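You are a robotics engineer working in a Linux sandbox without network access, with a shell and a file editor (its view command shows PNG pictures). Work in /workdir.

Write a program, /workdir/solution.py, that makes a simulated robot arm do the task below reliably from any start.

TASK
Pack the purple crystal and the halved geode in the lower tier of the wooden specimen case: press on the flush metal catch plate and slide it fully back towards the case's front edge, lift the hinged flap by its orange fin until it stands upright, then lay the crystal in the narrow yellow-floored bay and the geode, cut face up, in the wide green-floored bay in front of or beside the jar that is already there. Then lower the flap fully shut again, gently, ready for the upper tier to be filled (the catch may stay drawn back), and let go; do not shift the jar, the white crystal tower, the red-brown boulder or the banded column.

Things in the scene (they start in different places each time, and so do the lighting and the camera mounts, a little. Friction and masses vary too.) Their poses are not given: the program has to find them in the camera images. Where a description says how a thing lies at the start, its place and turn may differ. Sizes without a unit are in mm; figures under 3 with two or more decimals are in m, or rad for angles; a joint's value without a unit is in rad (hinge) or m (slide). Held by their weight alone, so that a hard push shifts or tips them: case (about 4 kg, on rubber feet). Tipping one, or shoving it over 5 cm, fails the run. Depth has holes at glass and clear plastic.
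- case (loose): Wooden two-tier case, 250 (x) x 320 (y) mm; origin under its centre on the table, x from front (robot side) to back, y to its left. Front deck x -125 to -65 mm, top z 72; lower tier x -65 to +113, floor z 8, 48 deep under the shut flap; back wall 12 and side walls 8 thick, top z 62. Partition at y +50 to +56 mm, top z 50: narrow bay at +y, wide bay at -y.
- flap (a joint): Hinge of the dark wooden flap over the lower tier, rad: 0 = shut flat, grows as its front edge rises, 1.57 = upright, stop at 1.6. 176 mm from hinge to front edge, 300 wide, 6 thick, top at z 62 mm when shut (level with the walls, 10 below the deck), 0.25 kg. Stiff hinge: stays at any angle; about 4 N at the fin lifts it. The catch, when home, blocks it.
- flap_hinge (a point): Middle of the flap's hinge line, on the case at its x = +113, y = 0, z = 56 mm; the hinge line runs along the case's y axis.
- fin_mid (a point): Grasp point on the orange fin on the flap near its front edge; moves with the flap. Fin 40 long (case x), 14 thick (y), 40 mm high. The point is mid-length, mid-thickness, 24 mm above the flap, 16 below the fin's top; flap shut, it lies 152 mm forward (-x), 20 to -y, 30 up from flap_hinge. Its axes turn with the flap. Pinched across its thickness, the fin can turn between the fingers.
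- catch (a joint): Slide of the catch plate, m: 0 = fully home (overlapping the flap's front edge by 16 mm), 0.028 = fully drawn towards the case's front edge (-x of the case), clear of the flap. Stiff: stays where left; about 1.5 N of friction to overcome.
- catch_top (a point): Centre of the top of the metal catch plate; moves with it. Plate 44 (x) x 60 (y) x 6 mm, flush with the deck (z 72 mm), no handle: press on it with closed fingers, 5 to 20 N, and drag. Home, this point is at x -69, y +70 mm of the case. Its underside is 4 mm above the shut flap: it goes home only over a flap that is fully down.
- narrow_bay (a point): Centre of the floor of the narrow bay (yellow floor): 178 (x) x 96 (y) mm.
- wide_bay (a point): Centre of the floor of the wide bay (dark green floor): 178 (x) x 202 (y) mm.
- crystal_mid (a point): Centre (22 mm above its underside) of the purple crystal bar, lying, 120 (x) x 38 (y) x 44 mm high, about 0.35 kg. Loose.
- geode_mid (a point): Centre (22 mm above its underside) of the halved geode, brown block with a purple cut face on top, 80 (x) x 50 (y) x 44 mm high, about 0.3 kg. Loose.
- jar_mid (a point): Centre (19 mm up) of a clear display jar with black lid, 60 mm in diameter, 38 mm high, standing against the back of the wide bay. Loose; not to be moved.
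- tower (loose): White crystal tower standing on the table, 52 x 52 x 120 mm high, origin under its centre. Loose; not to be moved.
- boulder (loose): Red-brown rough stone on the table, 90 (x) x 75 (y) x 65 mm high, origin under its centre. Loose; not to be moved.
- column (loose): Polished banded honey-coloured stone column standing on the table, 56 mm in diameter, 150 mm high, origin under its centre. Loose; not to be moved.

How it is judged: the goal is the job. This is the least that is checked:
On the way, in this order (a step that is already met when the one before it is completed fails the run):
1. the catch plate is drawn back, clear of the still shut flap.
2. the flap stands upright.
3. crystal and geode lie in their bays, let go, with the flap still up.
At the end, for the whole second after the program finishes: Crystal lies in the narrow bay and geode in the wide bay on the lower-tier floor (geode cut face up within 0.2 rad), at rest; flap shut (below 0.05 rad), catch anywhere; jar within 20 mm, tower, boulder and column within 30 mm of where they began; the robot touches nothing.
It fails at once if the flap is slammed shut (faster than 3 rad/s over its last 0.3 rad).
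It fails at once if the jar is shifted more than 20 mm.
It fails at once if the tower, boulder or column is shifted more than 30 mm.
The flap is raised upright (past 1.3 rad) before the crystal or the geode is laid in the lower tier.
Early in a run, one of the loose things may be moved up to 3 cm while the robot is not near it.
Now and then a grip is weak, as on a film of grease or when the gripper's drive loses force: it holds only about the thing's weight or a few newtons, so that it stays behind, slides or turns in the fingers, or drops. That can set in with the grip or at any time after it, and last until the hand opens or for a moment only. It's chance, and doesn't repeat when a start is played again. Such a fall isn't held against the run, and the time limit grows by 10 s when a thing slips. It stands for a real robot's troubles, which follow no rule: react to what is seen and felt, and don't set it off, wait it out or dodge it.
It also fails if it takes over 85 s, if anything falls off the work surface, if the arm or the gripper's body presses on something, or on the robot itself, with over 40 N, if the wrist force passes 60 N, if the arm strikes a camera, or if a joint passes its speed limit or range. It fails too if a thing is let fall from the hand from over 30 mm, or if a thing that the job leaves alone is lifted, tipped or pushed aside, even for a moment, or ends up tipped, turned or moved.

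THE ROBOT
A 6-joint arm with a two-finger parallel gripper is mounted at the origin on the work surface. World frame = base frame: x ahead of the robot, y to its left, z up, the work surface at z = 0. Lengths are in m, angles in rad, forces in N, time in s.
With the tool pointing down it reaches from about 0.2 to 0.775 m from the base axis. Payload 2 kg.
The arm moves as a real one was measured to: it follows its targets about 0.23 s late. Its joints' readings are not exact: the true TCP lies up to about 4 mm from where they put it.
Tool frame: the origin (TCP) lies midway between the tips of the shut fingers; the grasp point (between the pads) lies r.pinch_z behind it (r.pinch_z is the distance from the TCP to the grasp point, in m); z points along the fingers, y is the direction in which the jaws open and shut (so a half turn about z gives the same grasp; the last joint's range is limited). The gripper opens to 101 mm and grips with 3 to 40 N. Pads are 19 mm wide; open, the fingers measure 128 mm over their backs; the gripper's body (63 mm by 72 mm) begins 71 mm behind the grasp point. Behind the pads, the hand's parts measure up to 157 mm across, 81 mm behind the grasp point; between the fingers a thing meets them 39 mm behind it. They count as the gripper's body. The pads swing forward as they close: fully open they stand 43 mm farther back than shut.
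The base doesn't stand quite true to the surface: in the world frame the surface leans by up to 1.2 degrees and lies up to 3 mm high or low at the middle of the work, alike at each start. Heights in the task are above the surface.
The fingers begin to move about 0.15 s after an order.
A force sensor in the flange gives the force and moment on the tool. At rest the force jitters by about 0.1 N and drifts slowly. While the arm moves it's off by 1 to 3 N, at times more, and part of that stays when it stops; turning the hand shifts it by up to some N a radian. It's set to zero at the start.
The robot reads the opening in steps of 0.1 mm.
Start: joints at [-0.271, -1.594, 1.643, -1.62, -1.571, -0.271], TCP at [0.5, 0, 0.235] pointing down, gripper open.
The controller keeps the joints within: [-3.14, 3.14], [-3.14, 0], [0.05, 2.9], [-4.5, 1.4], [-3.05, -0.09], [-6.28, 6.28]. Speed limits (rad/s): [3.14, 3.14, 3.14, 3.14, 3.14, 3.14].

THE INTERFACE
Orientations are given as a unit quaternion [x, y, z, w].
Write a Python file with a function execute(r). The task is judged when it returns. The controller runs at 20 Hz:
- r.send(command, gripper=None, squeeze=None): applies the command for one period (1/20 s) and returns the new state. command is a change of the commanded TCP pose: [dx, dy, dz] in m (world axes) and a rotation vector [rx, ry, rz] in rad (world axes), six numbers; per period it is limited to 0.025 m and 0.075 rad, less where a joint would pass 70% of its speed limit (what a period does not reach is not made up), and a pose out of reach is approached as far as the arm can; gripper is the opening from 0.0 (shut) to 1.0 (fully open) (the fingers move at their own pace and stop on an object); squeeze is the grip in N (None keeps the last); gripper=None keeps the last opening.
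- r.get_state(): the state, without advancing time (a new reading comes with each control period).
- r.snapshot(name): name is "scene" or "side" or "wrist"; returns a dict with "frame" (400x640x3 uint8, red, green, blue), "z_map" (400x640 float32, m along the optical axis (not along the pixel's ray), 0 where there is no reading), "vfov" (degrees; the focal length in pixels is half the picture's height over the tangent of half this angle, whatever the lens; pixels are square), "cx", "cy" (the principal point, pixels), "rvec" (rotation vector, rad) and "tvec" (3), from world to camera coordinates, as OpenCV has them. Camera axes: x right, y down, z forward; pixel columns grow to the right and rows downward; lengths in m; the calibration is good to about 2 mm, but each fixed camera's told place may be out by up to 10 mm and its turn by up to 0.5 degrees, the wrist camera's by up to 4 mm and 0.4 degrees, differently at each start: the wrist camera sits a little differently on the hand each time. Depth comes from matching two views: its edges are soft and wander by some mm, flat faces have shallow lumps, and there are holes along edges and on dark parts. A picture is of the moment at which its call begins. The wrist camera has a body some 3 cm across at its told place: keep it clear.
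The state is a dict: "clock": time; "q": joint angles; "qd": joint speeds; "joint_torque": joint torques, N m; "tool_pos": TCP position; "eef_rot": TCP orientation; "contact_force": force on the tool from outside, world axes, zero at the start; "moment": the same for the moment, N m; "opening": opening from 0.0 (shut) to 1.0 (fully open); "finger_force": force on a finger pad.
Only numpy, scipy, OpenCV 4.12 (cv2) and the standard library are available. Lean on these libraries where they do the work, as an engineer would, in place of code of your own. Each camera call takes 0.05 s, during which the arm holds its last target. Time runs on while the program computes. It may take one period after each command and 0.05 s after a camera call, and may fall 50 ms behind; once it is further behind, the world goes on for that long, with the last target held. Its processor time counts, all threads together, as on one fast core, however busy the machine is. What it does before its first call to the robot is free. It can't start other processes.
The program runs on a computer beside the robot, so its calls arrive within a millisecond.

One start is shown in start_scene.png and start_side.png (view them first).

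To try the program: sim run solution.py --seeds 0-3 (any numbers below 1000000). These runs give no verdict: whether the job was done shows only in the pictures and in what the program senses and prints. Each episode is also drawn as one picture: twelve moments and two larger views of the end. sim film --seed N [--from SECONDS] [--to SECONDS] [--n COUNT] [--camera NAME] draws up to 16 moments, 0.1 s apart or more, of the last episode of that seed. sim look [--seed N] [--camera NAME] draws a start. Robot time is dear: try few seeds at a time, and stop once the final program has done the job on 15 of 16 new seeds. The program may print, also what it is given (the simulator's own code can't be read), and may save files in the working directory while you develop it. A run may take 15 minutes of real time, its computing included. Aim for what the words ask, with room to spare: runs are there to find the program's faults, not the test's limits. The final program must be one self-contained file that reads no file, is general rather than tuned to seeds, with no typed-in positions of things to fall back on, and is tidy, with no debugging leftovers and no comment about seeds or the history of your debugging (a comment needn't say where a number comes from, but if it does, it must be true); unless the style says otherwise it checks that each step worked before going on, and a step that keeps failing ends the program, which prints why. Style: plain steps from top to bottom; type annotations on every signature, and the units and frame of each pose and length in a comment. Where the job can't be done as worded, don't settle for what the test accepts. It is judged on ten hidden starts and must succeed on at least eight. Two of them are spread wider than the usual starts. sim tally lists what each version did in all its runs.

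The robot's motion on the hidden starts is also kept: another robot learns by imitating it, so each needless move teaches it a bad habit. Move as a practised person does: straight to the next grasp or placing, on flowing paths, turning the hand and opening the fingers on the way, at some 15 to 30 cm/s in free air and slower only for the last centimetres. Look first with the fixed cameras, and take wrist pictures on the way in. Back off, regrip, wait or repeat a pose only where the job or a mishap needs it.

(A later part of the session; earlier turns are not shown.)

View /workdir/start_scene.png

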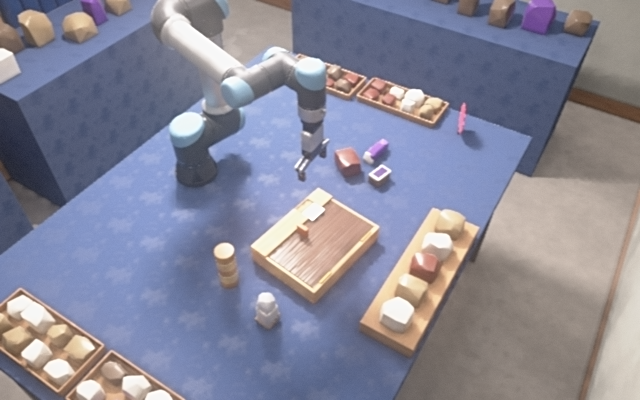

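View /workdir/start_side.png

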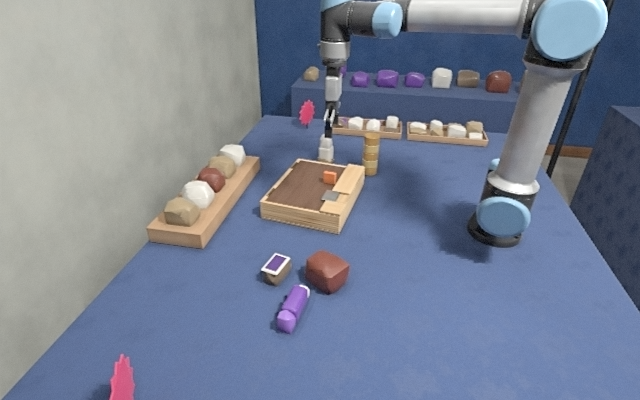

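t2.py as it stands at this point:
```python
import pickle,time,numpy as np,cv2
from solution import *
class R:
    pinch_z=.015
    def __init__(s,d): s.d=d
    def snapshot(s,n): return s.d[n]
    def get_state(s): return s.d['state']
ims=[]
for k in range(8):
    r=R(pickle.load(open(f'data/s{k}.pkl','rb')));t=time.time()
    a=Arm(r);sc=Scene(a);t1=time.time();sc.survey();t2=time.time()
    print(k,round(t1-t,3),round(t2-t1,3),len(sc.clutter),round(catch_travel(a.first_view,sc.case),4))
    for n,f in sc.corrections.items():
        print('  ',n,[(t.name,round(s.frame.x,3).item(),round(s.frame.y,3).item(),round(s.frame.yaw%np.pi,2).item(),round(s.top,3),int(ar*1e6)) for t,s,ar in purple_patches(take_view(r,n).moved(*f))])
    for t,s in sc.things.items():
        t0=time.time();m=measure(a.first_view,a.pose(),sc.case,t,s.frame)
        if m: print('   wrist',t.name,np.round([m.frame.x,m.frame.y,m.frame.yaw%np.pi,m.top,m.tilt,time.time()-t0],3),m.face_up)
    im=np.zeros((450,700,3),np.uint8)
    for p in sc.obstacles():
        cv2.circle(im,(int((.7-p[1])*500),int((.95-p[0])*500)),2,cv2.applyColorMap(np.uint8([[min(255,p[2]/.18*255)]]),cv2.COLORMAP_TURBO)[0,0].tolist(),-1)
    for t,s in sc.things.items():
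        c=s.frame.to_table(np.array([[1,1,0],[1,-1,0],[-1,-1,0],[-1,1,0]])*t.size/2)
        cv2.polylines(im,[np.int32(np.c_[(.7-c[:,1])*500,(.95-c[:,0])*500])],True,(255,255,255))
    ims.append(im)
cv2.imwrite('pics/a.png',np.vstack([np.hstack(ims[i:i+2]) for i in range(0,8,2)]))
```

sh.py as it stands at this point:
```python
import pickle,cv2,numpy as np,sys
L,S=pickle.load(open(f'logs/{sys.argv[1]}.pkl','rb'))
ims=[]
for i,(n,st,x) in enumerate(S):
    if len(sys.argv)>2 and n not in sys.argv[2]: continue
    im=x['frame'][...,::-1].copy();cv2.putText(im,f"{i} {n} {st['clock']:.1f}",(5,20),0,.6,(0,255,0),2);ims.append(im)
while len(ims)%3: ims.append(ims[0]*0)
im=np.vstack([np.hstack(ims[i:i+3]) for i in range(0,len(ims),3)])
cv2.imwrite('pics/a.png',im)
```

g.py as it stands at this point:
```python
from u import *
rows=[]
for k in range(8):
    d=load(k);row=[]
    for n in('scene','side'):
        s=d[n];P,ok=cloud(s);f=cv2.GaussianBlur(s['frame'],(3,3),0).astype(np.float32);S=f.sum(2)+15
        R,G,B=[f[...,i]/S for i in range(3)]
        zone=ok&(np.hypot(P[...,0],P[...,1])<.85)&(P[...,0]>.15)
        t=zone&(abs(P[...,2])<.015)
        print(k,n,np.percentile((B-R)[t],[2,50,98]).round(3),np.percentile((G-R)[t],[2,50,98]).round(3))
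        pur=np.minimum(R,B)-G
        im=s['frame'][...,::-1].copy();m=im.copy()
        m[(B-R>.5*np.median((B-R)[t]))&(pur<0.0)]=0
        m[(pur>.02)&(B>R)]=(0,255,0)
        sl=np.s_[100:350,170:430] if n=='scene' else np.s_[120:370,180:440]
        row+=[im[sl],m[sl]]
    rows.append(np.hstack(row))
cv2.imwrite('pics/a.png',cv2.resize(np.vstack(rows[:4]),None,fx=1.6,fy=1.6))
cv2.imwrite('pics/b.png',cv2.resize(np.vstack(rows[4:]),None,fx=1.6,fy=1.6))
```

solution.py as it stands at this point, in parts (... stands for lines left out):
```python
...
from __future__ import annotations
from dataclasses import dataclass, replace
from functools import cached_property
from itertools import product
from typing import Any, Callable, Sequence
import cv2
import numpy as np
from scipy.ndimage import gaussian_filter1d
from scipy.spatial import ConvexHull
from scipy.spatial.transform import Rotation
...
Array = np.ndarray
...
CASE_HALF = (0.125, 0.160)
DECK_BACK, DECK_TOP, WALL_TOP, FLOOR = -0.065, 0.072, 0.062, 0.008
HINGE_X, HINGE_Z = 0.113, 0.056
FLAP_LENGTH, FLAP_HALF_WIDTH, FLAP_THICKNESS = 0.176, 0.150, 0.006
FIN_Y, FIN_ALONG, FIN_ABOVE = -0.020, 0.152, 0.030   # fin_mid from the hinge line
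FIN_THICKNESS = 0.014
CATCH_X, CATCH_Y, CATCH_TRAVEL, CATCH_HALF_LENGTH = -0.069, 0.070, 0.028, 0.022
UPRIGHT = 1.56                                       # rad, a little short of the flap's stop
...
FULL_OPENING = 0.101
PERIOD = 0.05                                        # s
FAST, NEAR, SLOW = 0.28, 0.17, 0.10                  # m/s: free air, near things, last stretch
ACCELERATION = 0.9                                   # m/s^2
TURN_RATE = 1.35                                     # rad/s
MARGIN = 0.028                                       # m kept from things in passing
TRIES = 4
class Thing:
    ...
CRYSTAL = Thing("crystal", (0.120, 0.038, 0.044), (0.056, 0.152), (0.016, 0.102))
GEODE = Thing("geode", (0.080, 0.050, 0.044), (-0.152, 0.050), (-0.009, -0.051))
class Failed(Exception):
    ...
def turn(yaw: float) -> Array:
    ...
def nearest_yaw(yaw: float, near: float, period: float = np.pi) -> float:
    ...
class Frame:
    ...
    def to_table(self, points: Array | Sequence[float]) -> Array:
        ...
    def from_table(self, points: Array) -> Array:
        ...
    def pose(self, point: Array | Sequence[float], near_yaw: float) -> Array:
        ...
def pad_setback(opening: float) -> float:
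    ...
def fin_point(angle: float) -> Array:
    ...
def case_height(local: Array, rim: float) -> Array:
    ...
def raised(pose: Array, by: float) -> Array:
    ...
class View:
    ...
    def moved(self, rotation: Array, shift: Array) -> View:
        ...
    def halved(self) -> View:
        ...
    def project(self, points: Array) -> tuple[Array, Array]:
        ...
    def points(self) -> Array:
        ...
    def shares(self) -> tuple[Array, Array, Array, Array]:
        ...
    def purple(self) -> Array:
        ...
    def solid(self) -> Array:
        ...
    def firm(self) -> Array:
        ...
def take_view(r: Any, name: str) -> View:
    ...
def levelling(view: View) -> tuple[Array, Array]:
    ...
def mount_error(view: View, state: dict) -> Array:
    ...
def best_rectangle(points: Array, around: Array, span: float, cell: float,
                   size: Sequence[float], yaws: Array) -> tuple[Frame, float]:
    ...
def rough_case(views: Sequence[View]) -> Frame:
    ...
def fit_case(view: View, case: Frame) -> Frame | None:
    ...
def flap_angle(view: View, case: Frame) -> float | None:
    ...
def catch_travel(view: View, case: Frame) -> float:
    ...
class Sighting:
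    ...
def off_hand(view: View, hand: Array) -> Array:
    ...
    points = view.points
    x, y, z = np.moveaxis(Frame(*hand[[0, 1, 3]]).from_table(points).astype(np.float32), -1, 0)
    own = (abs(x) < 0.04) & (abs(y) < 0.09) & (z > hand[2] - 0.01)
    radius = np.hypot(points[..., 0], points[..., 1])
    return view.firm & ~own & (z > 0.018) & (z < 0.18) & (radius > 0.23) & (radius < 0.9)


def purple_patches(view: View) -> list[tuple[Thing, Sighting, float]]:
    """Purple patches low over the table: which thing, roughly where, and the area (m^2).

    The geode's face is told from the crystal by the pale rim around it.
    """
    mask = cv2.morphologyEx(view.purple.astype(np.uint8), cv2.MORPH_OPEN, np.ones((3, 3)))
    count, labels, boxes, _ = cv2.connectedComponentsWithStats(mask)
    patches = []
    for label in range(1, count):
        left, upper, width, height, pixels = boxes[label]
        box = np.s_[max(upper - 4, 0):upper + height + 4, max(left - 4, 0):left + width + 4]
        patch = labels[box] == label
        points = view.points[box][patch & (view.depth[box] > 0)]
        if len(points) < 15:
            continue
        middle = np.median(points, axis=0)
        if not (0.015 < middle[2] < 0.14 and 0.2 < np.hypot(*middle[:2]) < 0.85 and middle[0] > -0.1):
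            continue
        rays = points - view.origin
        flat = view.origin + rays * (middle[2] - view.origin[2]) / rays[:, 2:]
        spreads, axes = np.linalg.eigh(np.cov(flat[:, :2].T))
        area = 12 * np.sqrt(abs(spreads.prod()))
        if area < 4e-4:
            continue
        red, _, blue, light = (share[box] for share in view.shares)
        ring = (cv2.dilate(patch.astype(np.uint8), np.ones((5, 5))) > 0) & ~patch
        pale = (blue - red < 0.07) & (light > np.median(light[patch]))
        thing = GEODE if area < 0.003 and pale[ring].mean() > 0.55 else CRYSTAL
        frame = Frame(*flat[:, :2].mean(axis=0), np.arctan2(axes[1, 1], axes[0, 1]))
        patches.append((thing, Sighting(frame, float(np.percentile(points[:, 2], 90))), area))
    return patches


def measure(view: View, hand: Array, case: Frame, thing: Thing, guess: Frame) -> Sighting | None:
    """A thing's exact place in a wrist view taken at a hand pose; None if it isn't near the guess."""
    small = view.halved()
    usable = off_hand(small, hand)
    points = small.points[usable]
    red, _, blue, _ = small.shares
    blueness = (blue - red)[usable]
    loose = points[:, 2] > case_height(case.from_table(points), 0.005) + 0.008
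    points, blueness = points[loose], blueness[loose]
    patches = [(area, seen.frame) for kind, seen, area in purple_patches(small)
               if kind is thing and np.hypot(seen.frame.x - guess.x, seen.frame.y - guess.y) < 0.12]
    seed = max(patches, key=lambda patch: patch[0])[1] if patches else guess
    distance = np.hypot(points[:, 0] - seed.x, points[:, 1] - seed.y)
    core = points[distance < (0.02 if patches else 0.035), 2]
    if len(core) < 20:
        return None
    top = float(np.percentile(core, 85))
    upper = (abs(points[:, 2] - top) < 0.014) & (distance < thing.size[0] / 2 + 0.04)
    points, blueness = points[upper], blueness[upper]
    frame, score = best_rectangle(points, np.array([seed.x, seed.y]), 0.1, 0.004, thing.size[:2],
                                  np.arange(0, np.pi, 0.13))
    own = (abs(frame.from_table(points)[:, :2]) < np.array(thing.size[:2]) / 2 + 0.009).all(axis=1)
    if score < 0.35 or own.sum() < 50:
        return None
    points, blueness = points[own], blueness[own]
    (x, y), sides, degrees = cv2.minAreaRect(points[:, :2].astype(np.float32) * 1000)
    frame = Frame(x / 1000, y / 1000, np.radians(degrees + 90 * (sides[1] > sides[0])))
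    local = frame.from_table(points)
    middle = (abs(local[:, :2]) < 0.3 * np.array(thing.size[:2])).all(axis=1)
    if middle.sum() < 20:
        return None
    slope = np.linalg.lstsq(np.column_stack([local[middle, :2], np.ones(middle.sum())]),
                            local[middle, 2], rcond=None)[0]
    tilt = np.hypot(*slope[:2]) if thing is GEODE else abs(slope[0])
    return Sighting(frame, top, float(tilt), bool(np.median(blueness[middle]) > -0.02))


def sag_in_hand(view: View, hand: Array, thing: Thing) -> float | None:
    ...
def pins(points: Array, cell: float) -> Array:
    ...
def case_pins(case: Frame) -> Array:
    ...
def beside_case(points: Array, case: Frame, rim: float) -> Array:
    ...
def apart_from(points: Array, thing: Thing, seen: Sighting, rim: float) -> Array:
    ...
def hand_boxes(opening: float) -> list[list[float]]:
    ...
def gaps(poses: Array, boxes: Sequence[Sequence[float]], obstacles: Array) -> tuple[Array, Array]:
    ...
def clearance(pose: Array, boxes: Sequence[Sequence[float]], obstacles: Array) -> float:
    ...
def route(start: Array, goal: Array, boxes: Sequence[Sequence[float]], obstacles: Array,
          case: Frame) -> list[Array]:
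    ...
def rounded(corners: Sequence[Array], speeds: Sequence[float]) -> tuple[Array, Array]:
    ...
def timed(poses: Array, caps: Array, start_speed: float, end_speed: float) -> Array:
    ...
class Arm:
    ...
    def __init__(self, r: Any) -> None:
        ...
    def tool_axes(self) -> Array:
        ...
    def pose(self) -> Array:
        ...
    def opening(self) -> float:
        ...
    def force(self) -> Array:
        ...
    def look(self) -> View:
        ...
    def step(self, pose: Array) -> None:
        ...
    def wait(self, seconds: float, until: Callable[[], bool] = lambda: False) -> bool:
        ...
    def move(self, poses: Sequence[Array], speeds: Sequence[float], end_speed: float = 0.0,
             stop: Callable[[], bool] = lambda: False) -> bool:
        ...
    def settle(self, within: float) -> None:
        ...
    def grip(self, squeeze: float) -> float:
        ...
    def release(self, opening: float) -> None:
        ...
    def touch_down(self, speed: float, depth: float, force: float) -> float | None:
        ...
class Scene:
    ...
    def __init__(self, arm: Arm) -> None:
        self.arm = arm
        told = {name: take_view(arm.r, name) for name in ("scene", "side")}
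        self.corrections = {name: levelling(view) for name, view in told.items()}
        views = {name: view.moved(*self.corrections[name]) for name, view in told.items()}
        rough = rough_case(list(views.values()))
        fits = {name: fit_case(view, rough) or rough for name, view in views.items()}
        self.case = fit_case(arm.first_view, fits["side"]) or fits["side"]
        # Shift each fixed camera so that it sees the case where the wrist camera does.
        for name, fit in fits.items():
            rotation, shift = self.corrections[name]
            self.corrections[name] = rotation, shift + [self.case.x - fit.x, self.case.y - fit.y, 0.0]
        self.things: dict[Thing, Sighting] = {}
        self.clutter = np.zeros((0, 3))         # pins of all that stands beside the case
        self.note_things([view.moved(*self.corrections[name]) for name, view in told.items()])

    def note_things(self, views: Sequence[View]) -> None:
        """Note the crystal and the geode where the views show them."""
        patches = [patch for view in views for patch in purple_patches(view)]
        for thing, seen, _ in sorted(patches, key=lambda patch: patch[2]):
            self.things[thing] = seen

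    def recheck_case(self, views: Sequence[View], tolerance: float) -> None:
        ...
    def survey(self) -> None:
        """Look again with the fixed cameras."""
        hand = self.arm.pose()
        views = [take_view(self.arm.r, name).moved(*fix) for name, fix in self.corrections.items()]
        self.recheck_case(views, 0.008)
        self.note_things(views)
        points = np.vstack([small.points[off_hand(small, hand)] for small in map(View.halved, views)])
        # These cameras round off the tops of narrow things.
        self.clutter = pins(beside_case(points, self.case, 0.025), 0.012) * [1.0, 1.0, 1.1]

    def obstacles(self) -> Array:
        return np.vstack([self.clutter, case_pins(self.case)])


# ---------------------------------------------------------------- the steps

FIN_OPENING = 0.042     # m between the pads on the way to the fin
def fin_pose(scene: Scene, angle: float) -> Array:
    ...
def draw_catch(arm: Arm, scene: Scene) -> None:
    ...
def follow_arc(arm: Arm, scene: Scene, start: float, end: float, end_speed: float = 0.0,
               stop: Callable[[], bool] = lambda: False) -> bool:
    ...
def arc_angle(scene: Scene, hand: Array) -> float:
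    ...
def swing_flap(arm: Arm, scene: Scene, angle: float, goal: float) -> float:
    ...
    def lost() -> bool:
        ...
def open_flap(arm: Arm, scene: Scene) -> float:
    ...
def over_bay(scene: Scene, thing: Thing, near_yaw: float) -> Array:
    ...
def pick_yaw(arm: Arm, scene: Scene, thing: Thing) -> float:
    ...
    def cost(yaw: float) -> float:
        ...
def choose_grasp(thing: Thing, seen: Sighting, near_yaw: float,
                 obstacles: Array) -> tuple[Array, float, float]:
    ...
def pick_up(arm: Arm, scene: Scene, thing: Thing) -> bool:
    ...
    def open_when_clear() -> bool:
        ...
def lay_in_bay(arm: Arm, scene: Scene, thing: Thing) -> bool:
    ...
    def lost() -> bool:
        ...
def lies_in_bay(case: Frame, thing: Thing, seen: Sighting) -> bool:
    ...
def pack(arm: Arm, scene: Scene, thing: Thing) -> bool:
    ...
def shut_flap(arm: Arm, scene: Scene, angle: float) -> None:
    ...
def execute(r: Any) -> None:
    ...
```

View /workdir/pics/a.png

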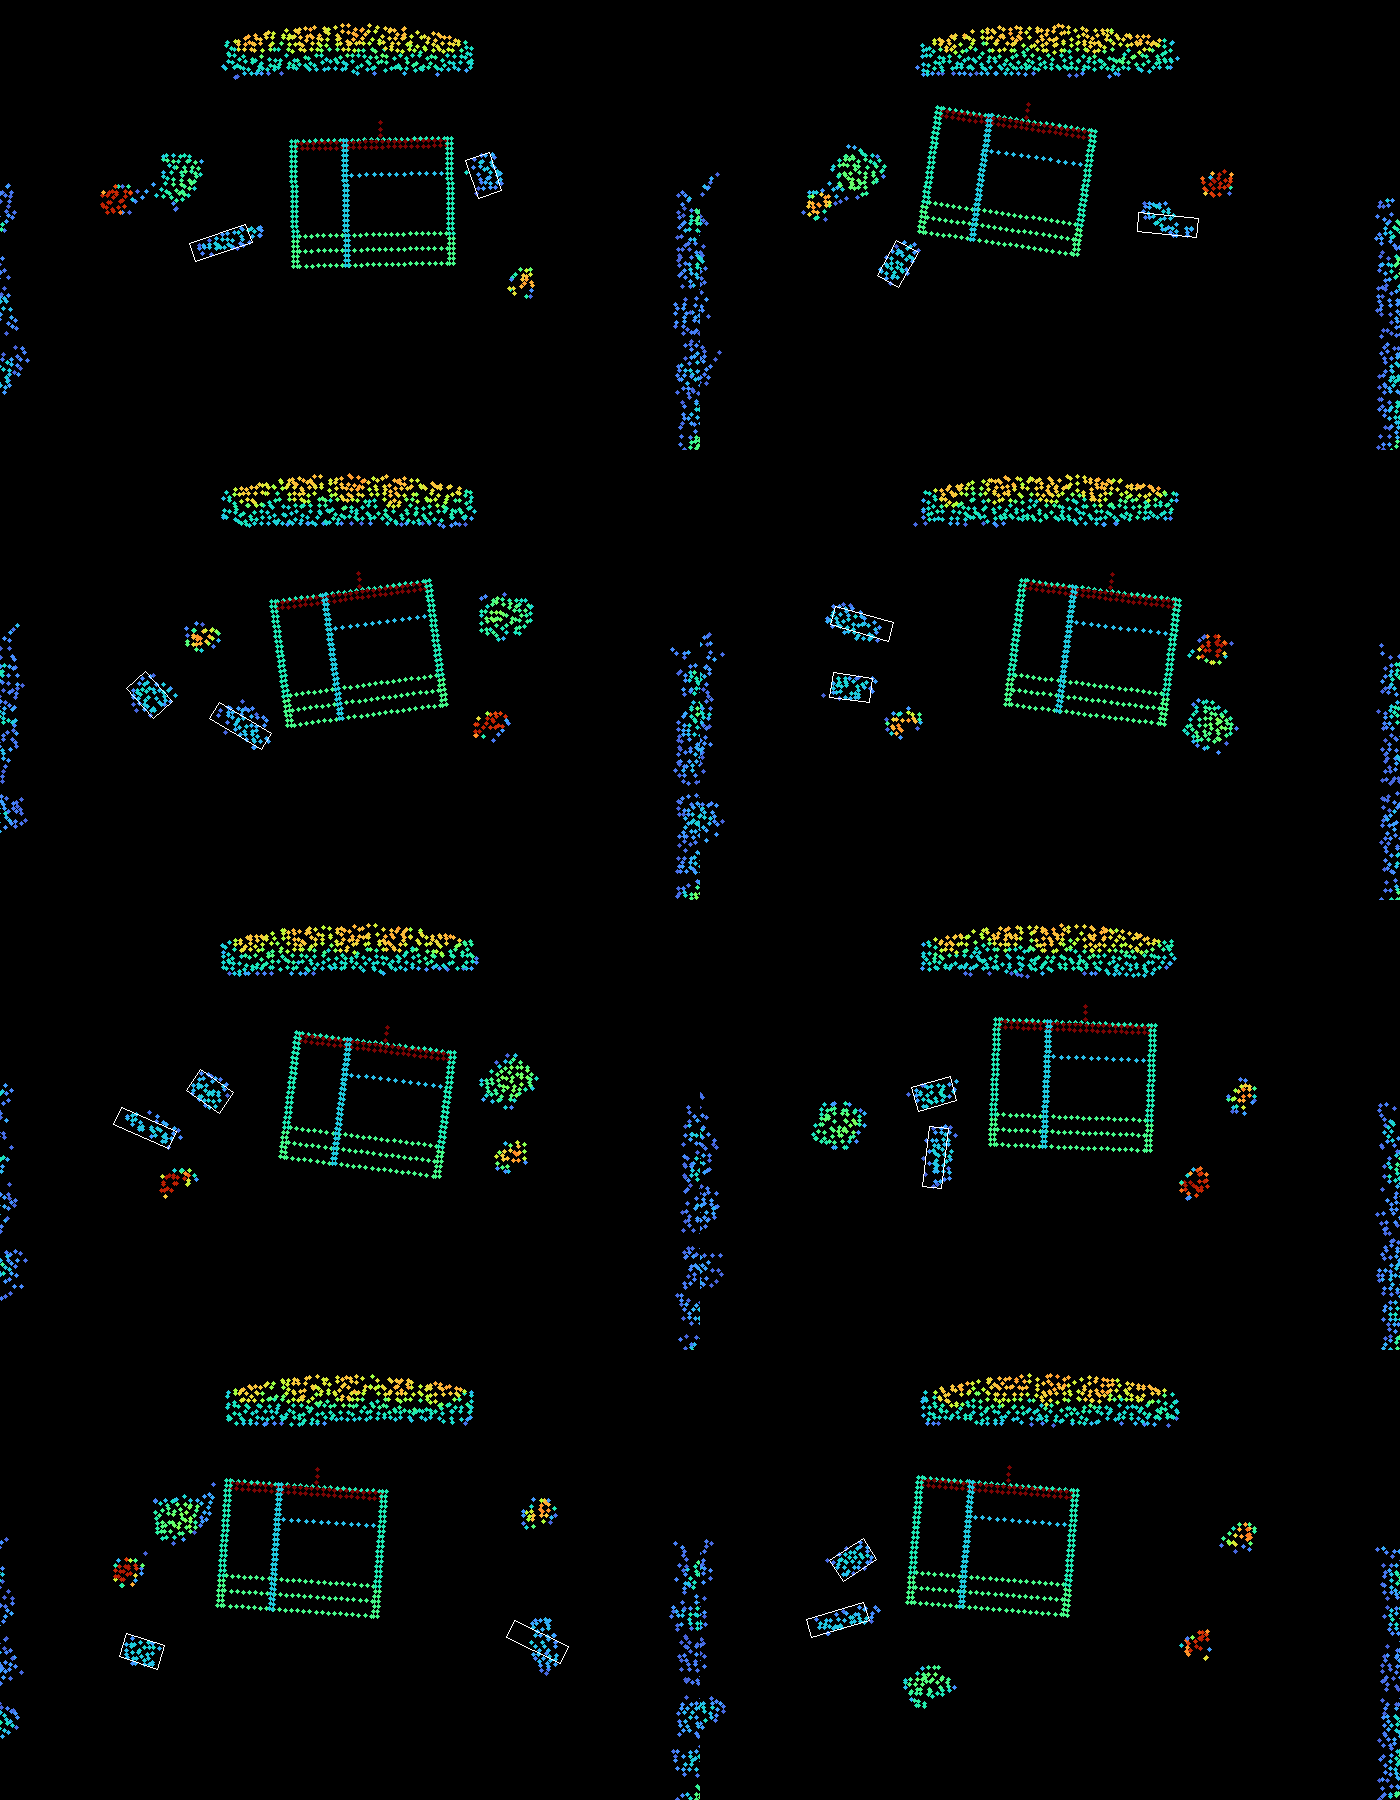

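```bash
cd /workdir; python3 - <<'E'
s=open('solution.py').read()
s=s.replace("list[tuple[Thing, Sighting, float]]","list[tuple[Thing, Sighting, int]]").replace("roughly where, and the area (m^2).","roughly where, and how many pixels.")
s=s.replace("90))), area))","90))), int(pixels)))").replace("[(area, seen.frame) for kind, seen, area in","[(pixels, seen.frame) for kind, seen, pixels in")
s=s.replace('''def measure(''','''def low_block(points: Array, crystal: Sighting | None) -> Sighting | None:
    """The geode by its size alone, among points (m, table frame) that stand beside the case."""
    cells = np.rint(points[:, :2] / 0.01).astype(int) + 100
    grid = np.zeros((201, 201), np.uint8)
    grid[cells[:, 0], cells[:, 1]] = 1
    labels = cv2.connectedComponents(cv2.dilate(grid, np.ones((2, 2))))[1][cells[:, 0], cells[:, 1]]
    for label in np.argsort(-np.bincount(labels)):
        blob = points[labels == label]
        if len(blob) < 15:
            break
        (x, y), sides, degrees = cv2.minAreaRect(blob[:, :2].astype(np.float32))
        top = float(np.percentile(blob[:, 2], 90))
        taken = crystal is not None and np.hypot(x - crystal.frame.x, y - crystal.frame.y) < 0.05
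        if 0.033 < top < 0.056 and 0.05 < max(sides) < 0.12 and np.hypot(x, y) < 0.775 and not taken:
            return Sighting(Frame(x, y, np.radians(degrees + 90 * (sides[1] > sides[0]))), top)
    return None


def measure(''')
s=s.replace('''        self.note_things([view.moved(*self.corrections[name]) for name, view in told.items()])

    def note_things(self, views: Sequence[View]) -> None:
        """Note the crystal and the geode where the views show them."""
        patches = [patch for view in views for patch in purple_patches(view)]
        for thing, seen, _ in sorted(patches, key=lambda patch: patch[2]):
            self.things[thing] = seen
''','''        self.take_stock([view.moved(*self.corrections[name]) for name, view in told.items()])

    def take_stock(self, views: Sequence[View]) -> None:
        """Note the obstacles, and the crystal and the geode where the fixed views show them."""
        hand = self.arm.pose()
        points = np.vstack([small.points[off_hand(small, hand)] for small in map(View.halved, views)])
        points = beside_case(points, self.case, 0.025)
        # These cameras round off the tops of narrow things.
        self.clutter = pins(points, 0.012) * [1.0, 1.0, 1.1]
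        patches = sorted((patch for view in views for patch in purple_patches(view)), key=lambda patch: patch[2])
        found = {thing: seen for thing, seen, _ in patches}
        self.things.update(found)
        if GEODE not in found and (block := low_block(points, self.things.get(CRYSTAL))):
            self.things[GEODE] = block
''')
a=s.index("        hand = self.arm.pose()\n        views = [take");b=s.index("    def obstacles")
s=s[:a]+'''        views = [take_view(self.arm.r, name).moved(*fix) for name, fix in self.corrections.items()]
        self.recheck_case(views, 0.008)
        self.take_stock(views)

'''+s[b:]
open('solution.py','w').write(s)
s=open('t2.py').read()
s=s.replace("    for t,s in sc.things.items():\n        t0","    print('   low',low_block(beside_case(np.vstack([v.points[off_hand(v,a.pose())] for v in [take_view(r,n).moved(*f).halved() for n,f in sc.corrections.items()]]),sc.case,.025),sc.things[CRYSTAL]))\n    for t,s in sc.things.items():\n        t0")
open('t2.py','w').write(s)
E
python3 t2.py | grep low
cat > go.sh <<'E'
cat solution.py log.py > dev.py; sim run dev.py --seeds $1 | sed 's/np.float[0-9]*//g; s/\([0-9]\.[0-9]\{4\}\)[0-9]*/\1/g'
E
sh go.sh 0-1
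```

```text
   low Sighting(frame=Frame(x=0.6051573753356934, y=-0.2665368318557739, yaw=np.float64(0.3339004462818961)), top=0.041730064898729324, tilt=0.0, face_up=True)
   low Sighting(frame=Frame(x=0.42671895027160645, y=0.3025133013725281, yaw=np.float64(2.6266947581679196)), top=0.04638330638408661, tilt=0.0, face_up=True)
   low Sighting(frame=Frame(x=0.46067923307418823, y=0.40162238478660583, yaw=np.float64(2.26331241953906)), top=0.046601131558418274, tilt=0.0, face_up=True)
   low Sighting(frame=Frame(x=0.4727030098438263, y=0.40042006969451904, yaw=np.float64(1.47055068230657)), top=0.04644070193171501, tilt=0.0, face_up=True)
   low Sighting(frame=Frame(x=0.5709128975868225, y=0.2819540202617645, yaw=np.float64(0.9074121537409464)), top=0.04527544230222702, tilt=0.0, face_up=True)
   low Sighting(frame=Frame(x=0.5617349147796631, y=0.23197266459465027, yaw=np.float64(1.865411218835516)), top=0.04755779728293419, tilt=0.0, face_up=True)
   low Sighting(frame=Frame(x=0.34653350710868835, y=0.4195249676704407, yaw=np.float64(1.2781263745878757)), top=0.04567632079124451, tilt=0.0, face_up=True)
   low Sighting(frame=Frame(x=0.5293298959732056, y=0.3981139361858368, yaw=np.float64(2.0059545852269176)), top=0.04592062532901764, tilt=0.0, face_up=True)
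seed 0: ran (30.25 s)
  peaks (forces smoothed over 0.04 s; joint_speed as a share of its limit): {'wrist_N': 36.15, 'joint_speed': 0.39}
  printed:
    catch drawn back 28 mm
    lag 0.0527
    flap at 1.52 rad
    Sighting(frame=Frame(x=(0.5315), y=(-0.2218), yaw=(-2.6992)), top=0.0480, tilt=0.0, face_up=True) Sighting(frame=Frame(x=0.5221, y=-0.2265, yaw=(1.0327)), top=0.0454, tilt=0.0218, face_up=True)
    [ 0.5221  -0.2265  0.0108  1.0327] 0.064 0.01
    crystal gripped at 38 mm
    sag 0.0094 0.0110
    -2.2864 0.0069
    Sighting(frame=Frame(x=0.6203, y=0.1828, yaw=(2.9321)), top=0.0508, tilt=0.0208, face_up=True) [0.0184 0.1011 0.        ]
    crystal lies in its bay
    Sighting(frame=Frame(x=(0.4222), y=(0.3032), yaw=(2.6214)), top=0.0463, tilt=0.0, face_up=True) Sighting(frame=Frame(x=0.4230, y=0.3015, yaw=(2.7029)), top=0.0433, tilt=0.0208, face_up=True)
    [0.4230  0.3015 0.0056 2.7029] 0.076 0.01
    geode gripped at 50 mm
    sag 0.0063 0.0081
    -2.9661 0.0088
    Sighting(frame=Frame(x=0.5723, y=0.0362, yaw=(3.0609)), top=0.0517, tilt=0.0097, face_up=True) [-0.0076 -0.0509  0.        ]
    geode lies in its bay
    1.5226 1.5363
    lag -0.0352
    4.0951
    flap at -0.01 rad
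    done
    log 45089
seed 1: ran (30.35 s)
  peaks (forces smoothed over 0.04 s; joint_speed as a share of its limit): {'wrist_N': 33.35, 'joint_speed': 0.52}
  printed:
    catch drawn back 28 mm
    lag 0.0500
    flap at 1.52 rad
    Sighting(frame=Frame(x=(0.3875), y=(0.2004), yaw=(1.0359)), top=0.0419, tilt=0.0, face_up=True) Sighting(frame=Frame(x=0.3892, y=0.1835, yaw=(0.8097)), top=0.0445, tilt=0.0244, face_up=True)
    [ 0.3947  0.1893  0.0099 -2.3318] 0.0559 0.01
    crystal gripped at 38 mm
    sag 0.0094 0.0107
    -2.1520 0.0084
    Sighting(frame=Frame(x=0.5478, y=0.0847, yaw=(0.1448)), top=0.0521, tilt=0.0311, face_up=True) [0.0180 0.1009 0.        ]
    crystal lies in its bay
    Sighting(frame=Frame(x=(0.4595), y=(0.4014), yaw=(-2.4223)), top=0.0497, tilt=0.0, face_up=True) Sighting(frame=Frame(x=0.4590, y=0.3980, yaw=(0.7328)), top=0.0439, tilt=0.0100, face_up=True)
    [ 0.4590  0.3980  0.0062 -2.4087 ] 0.076 0.01
    geode gripped at 50 mm
    sag 0.0063 0.0077
    -3.0605 0.0091
    Sighting(frame=Frame(x=0.5415, y=-0.0689, yaw=(0.0898)), top=0.0520, tilt=0.0068, face_up=True) [-0.0087 -0.0504   0.        ]
    geode lies in its bay
    1.5221 1.5368
    lag -0.0415
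    4.0139
    flap at 0.00 rad
    done
    log 45917
seed 0 drawn, picture: /workdir/pics/film_12_0.png
seed 1 drawn, picture: /workdir/pics/film_12_1.png
2 run
```

```bash
cd /workdir; cat > pl.py <<'E'
import pickle,cv2,numpy as np,sys
L,S=pickle.load(open(f'logs/{sys.argv[1]}.pkl','rb'))
t=np.array([s['clock'] for _,_,s in L]);P=np.array([s['tool_pos'] for *_,s in L]);F=np.array([s['contact_force'] for *_,s in L])
v=np.r_[0,np.linalg.norm(np.diff(P,axis=0),axis=1)/np.diff(t)];c=np.array([np.linalg.norm(c[:3])/.05 for c,*_ in L]);w=np.array([abs(c[5])/.05 for c,*_ in L])
o=np.array([s['opening'] for *_,s in L]);ff=np.array([s['finger_force'] for *_,s in L])
W=1800;im=np.full((1000,W,3),255,np.uint8);sc=W/t[-1]
def pl(y,row,lo,hi,col): cv2.polylines(im,[np.int32(np.c_[t*sc,row*250+245-(y-lo)/(hi-lo)*240])],False,col,1,cv2.LINE_AA)
for k in range(int(t[-1])+1): cv2.line(im,(int(k*sc),0),(int(k*sc),1000),(225,)*3);cv2.putText(im,str(k),(int(k*sc),12),0,.4,(0,0,0))
for n,st,_ in S: cv2.circle(im,(int(st['clock']*sc),20),3,(0,0,255) if n=='wrist' else (255,0,0),-1)
pl(v,0,0,.35,(0,0,0));pl(c,0,0,.35,(0,0,255));pl(w,0,0,3,(0,160,0));pl(P[:,2],1,0,.35,(255,0,0));pl(P[:,1],1,-.5,.5,(0,160,0));pl(P[:,0],1,.2,.8,(0,0,255))
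for i,col in enumerate([(0,0,255),(0,160,0),(255,0,0)]): pl(F[:,i],2,-20,40,col)
for f in(0,20): pl(t*0+f,2,-20,40,(180,)*3)
pl(o,3,0,1,(0,0,0));pl(ff,3,0,40,(0,0,255))
cv2.imwrite('pics/b.png',im)
print('gaps',[(round(a,2),round(b-a,2)) for a,b in zip(t,t[1:]) if b-a>.11])
E
python3 pl.py 45089; python3 sh.py 45089 wrist
```

View /workdir/pics/b.png

View /workdir/pics/a.png

View /workdir/pics/film_12_1.png

```text
gaps [(np.float64(7.95), np.float64(0.2)), (np.float64(16.05), np.float64(0.2))]
```

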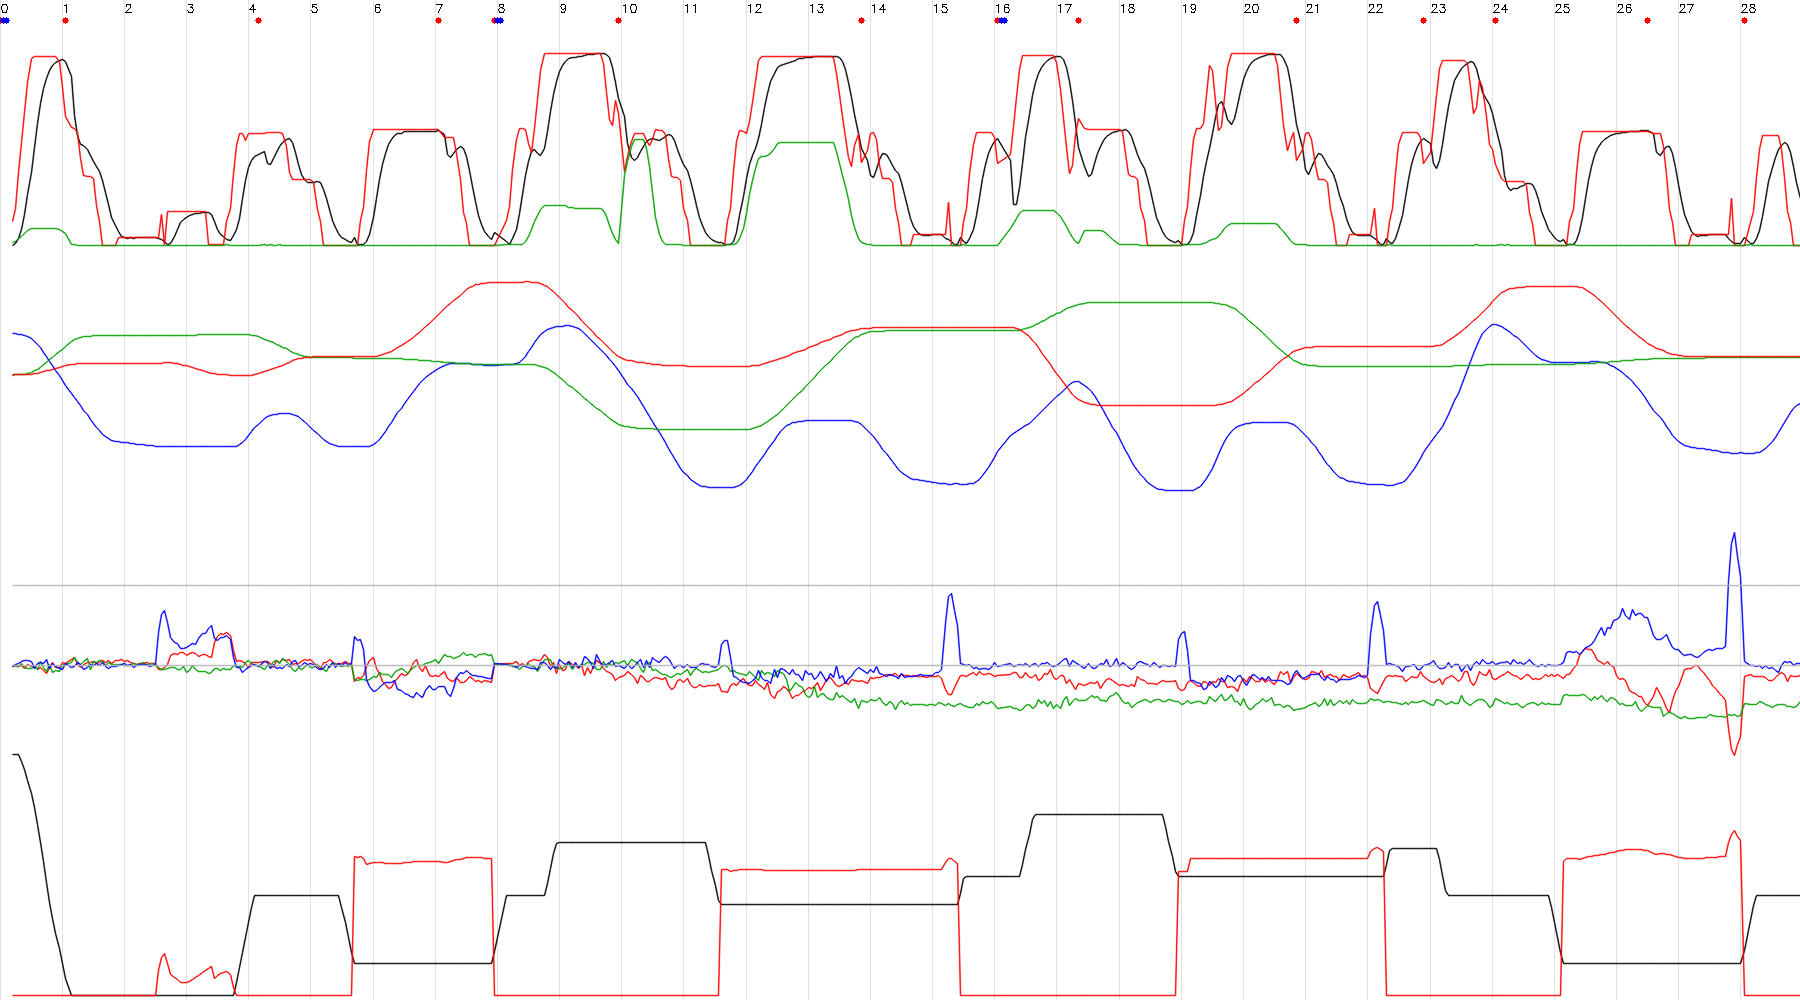

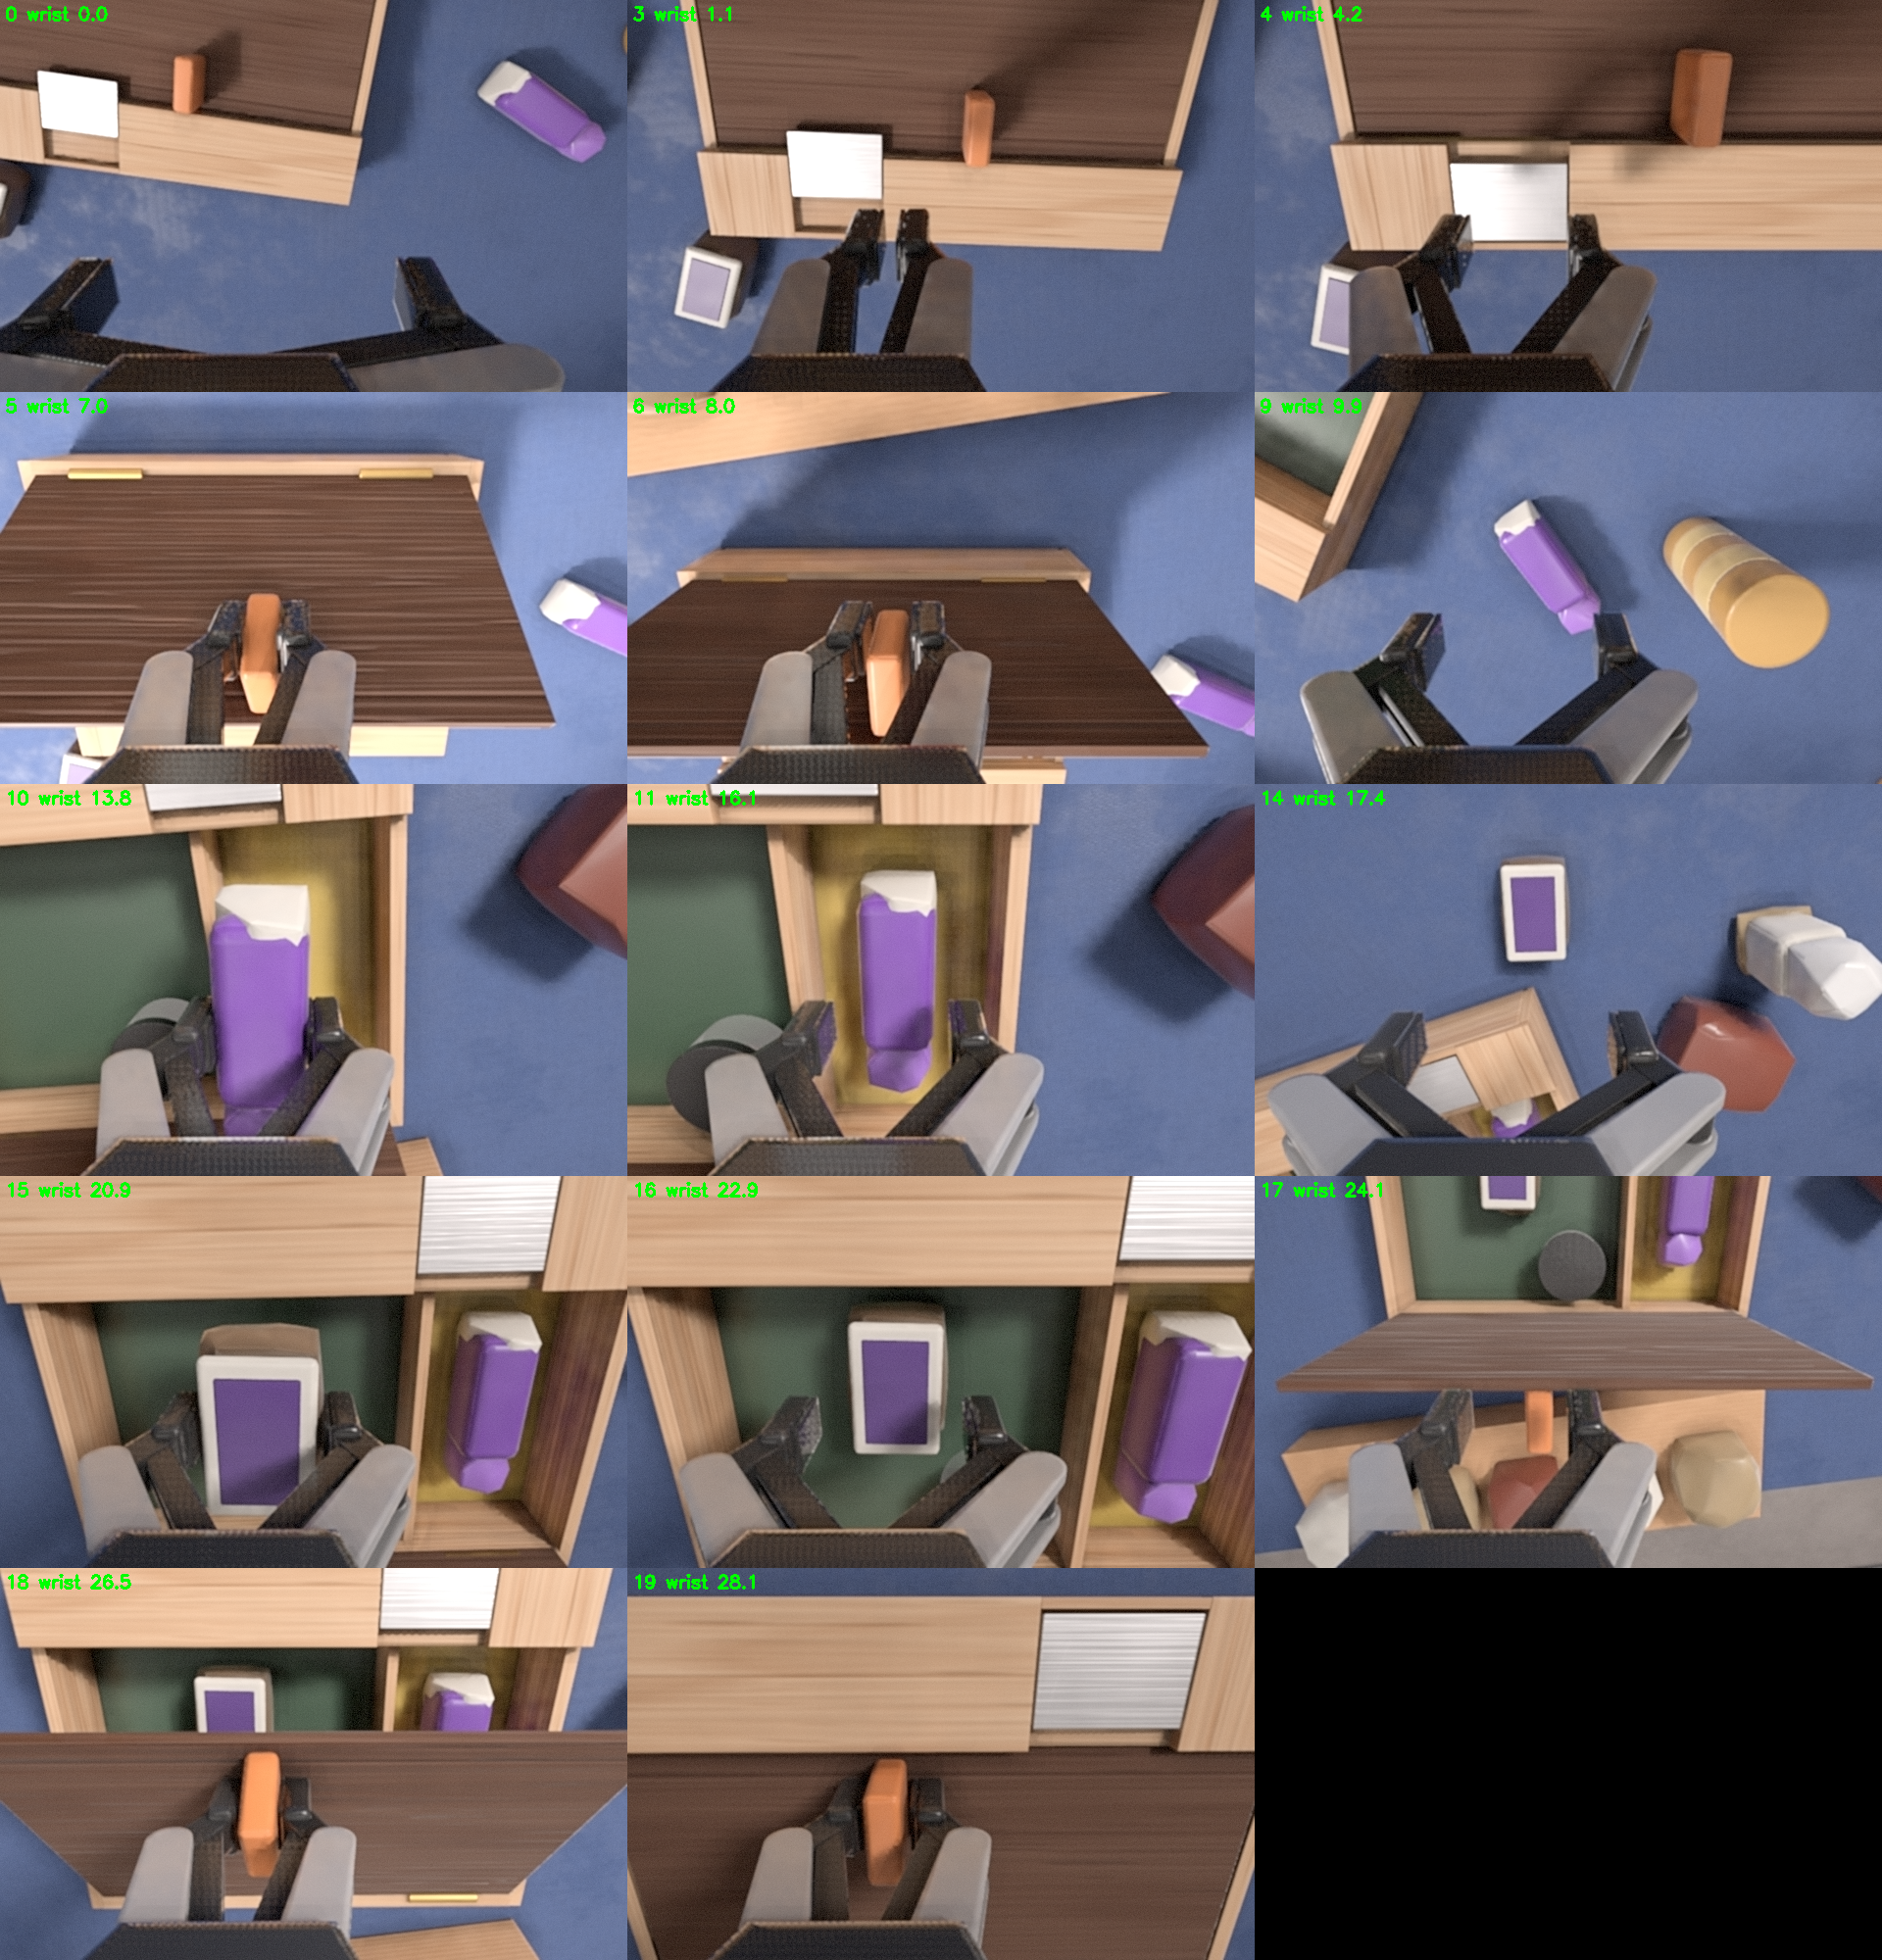

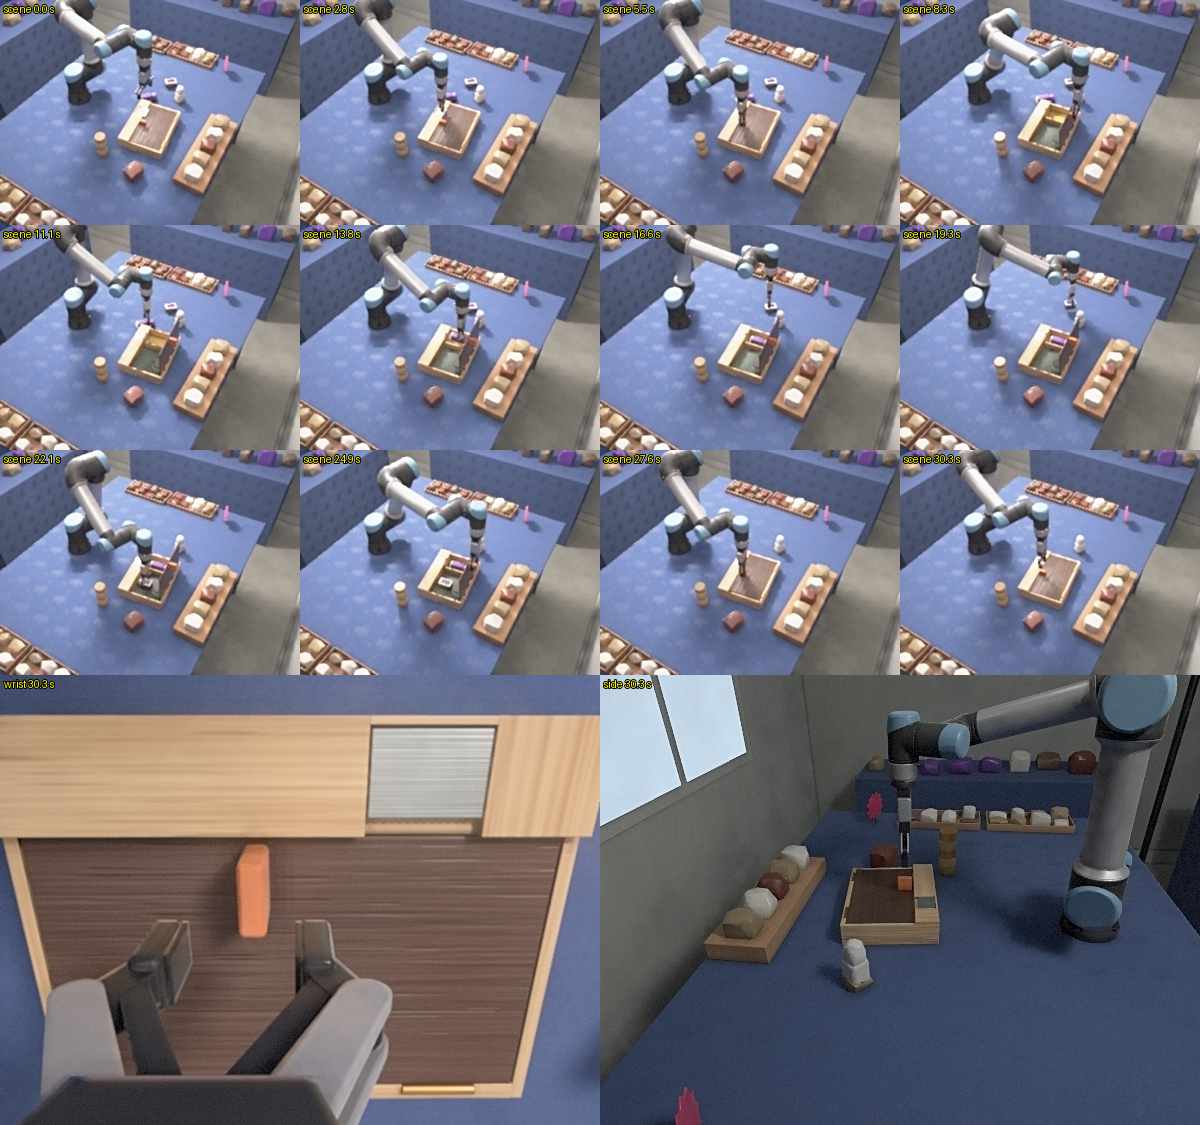

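```bash
cd /workdir; python3 - <<'E'
import pickle,numpy as np
from scipy.optimize import least_squares
L=pickle.load(open('logs/45089.pkl','rb'))[0]+pickle.load(open('logs/45917.pkl','rb'))[0]
P=np.array([s['tool_pos'] for *_,s in L]);q=np.array([s['q'] for *_,s in L])
def el(a,b,c,d):
    return 2*np.arccos(np.clip(np.hypot(np.sqrt(P[:,0]**2+P[:,1]**2-a*a)-b,P[:,2]+c)/d,0,1))
e=el(.1333,.0997,.1705,.8172)-q[:,2];print(e.min(),e.max(),q[:,2].min())
r=least_squares(lambda x:el(.1333,*x)-q[:,2],[.0997,.17,.817]);print(r.x,abs(r.fun).max())
E
```

```text
-0.008328108029110215 0.0030369444549595004 0.891876
[0.10162332 0.16857574 0.81450743] 0.005682689638136784
```

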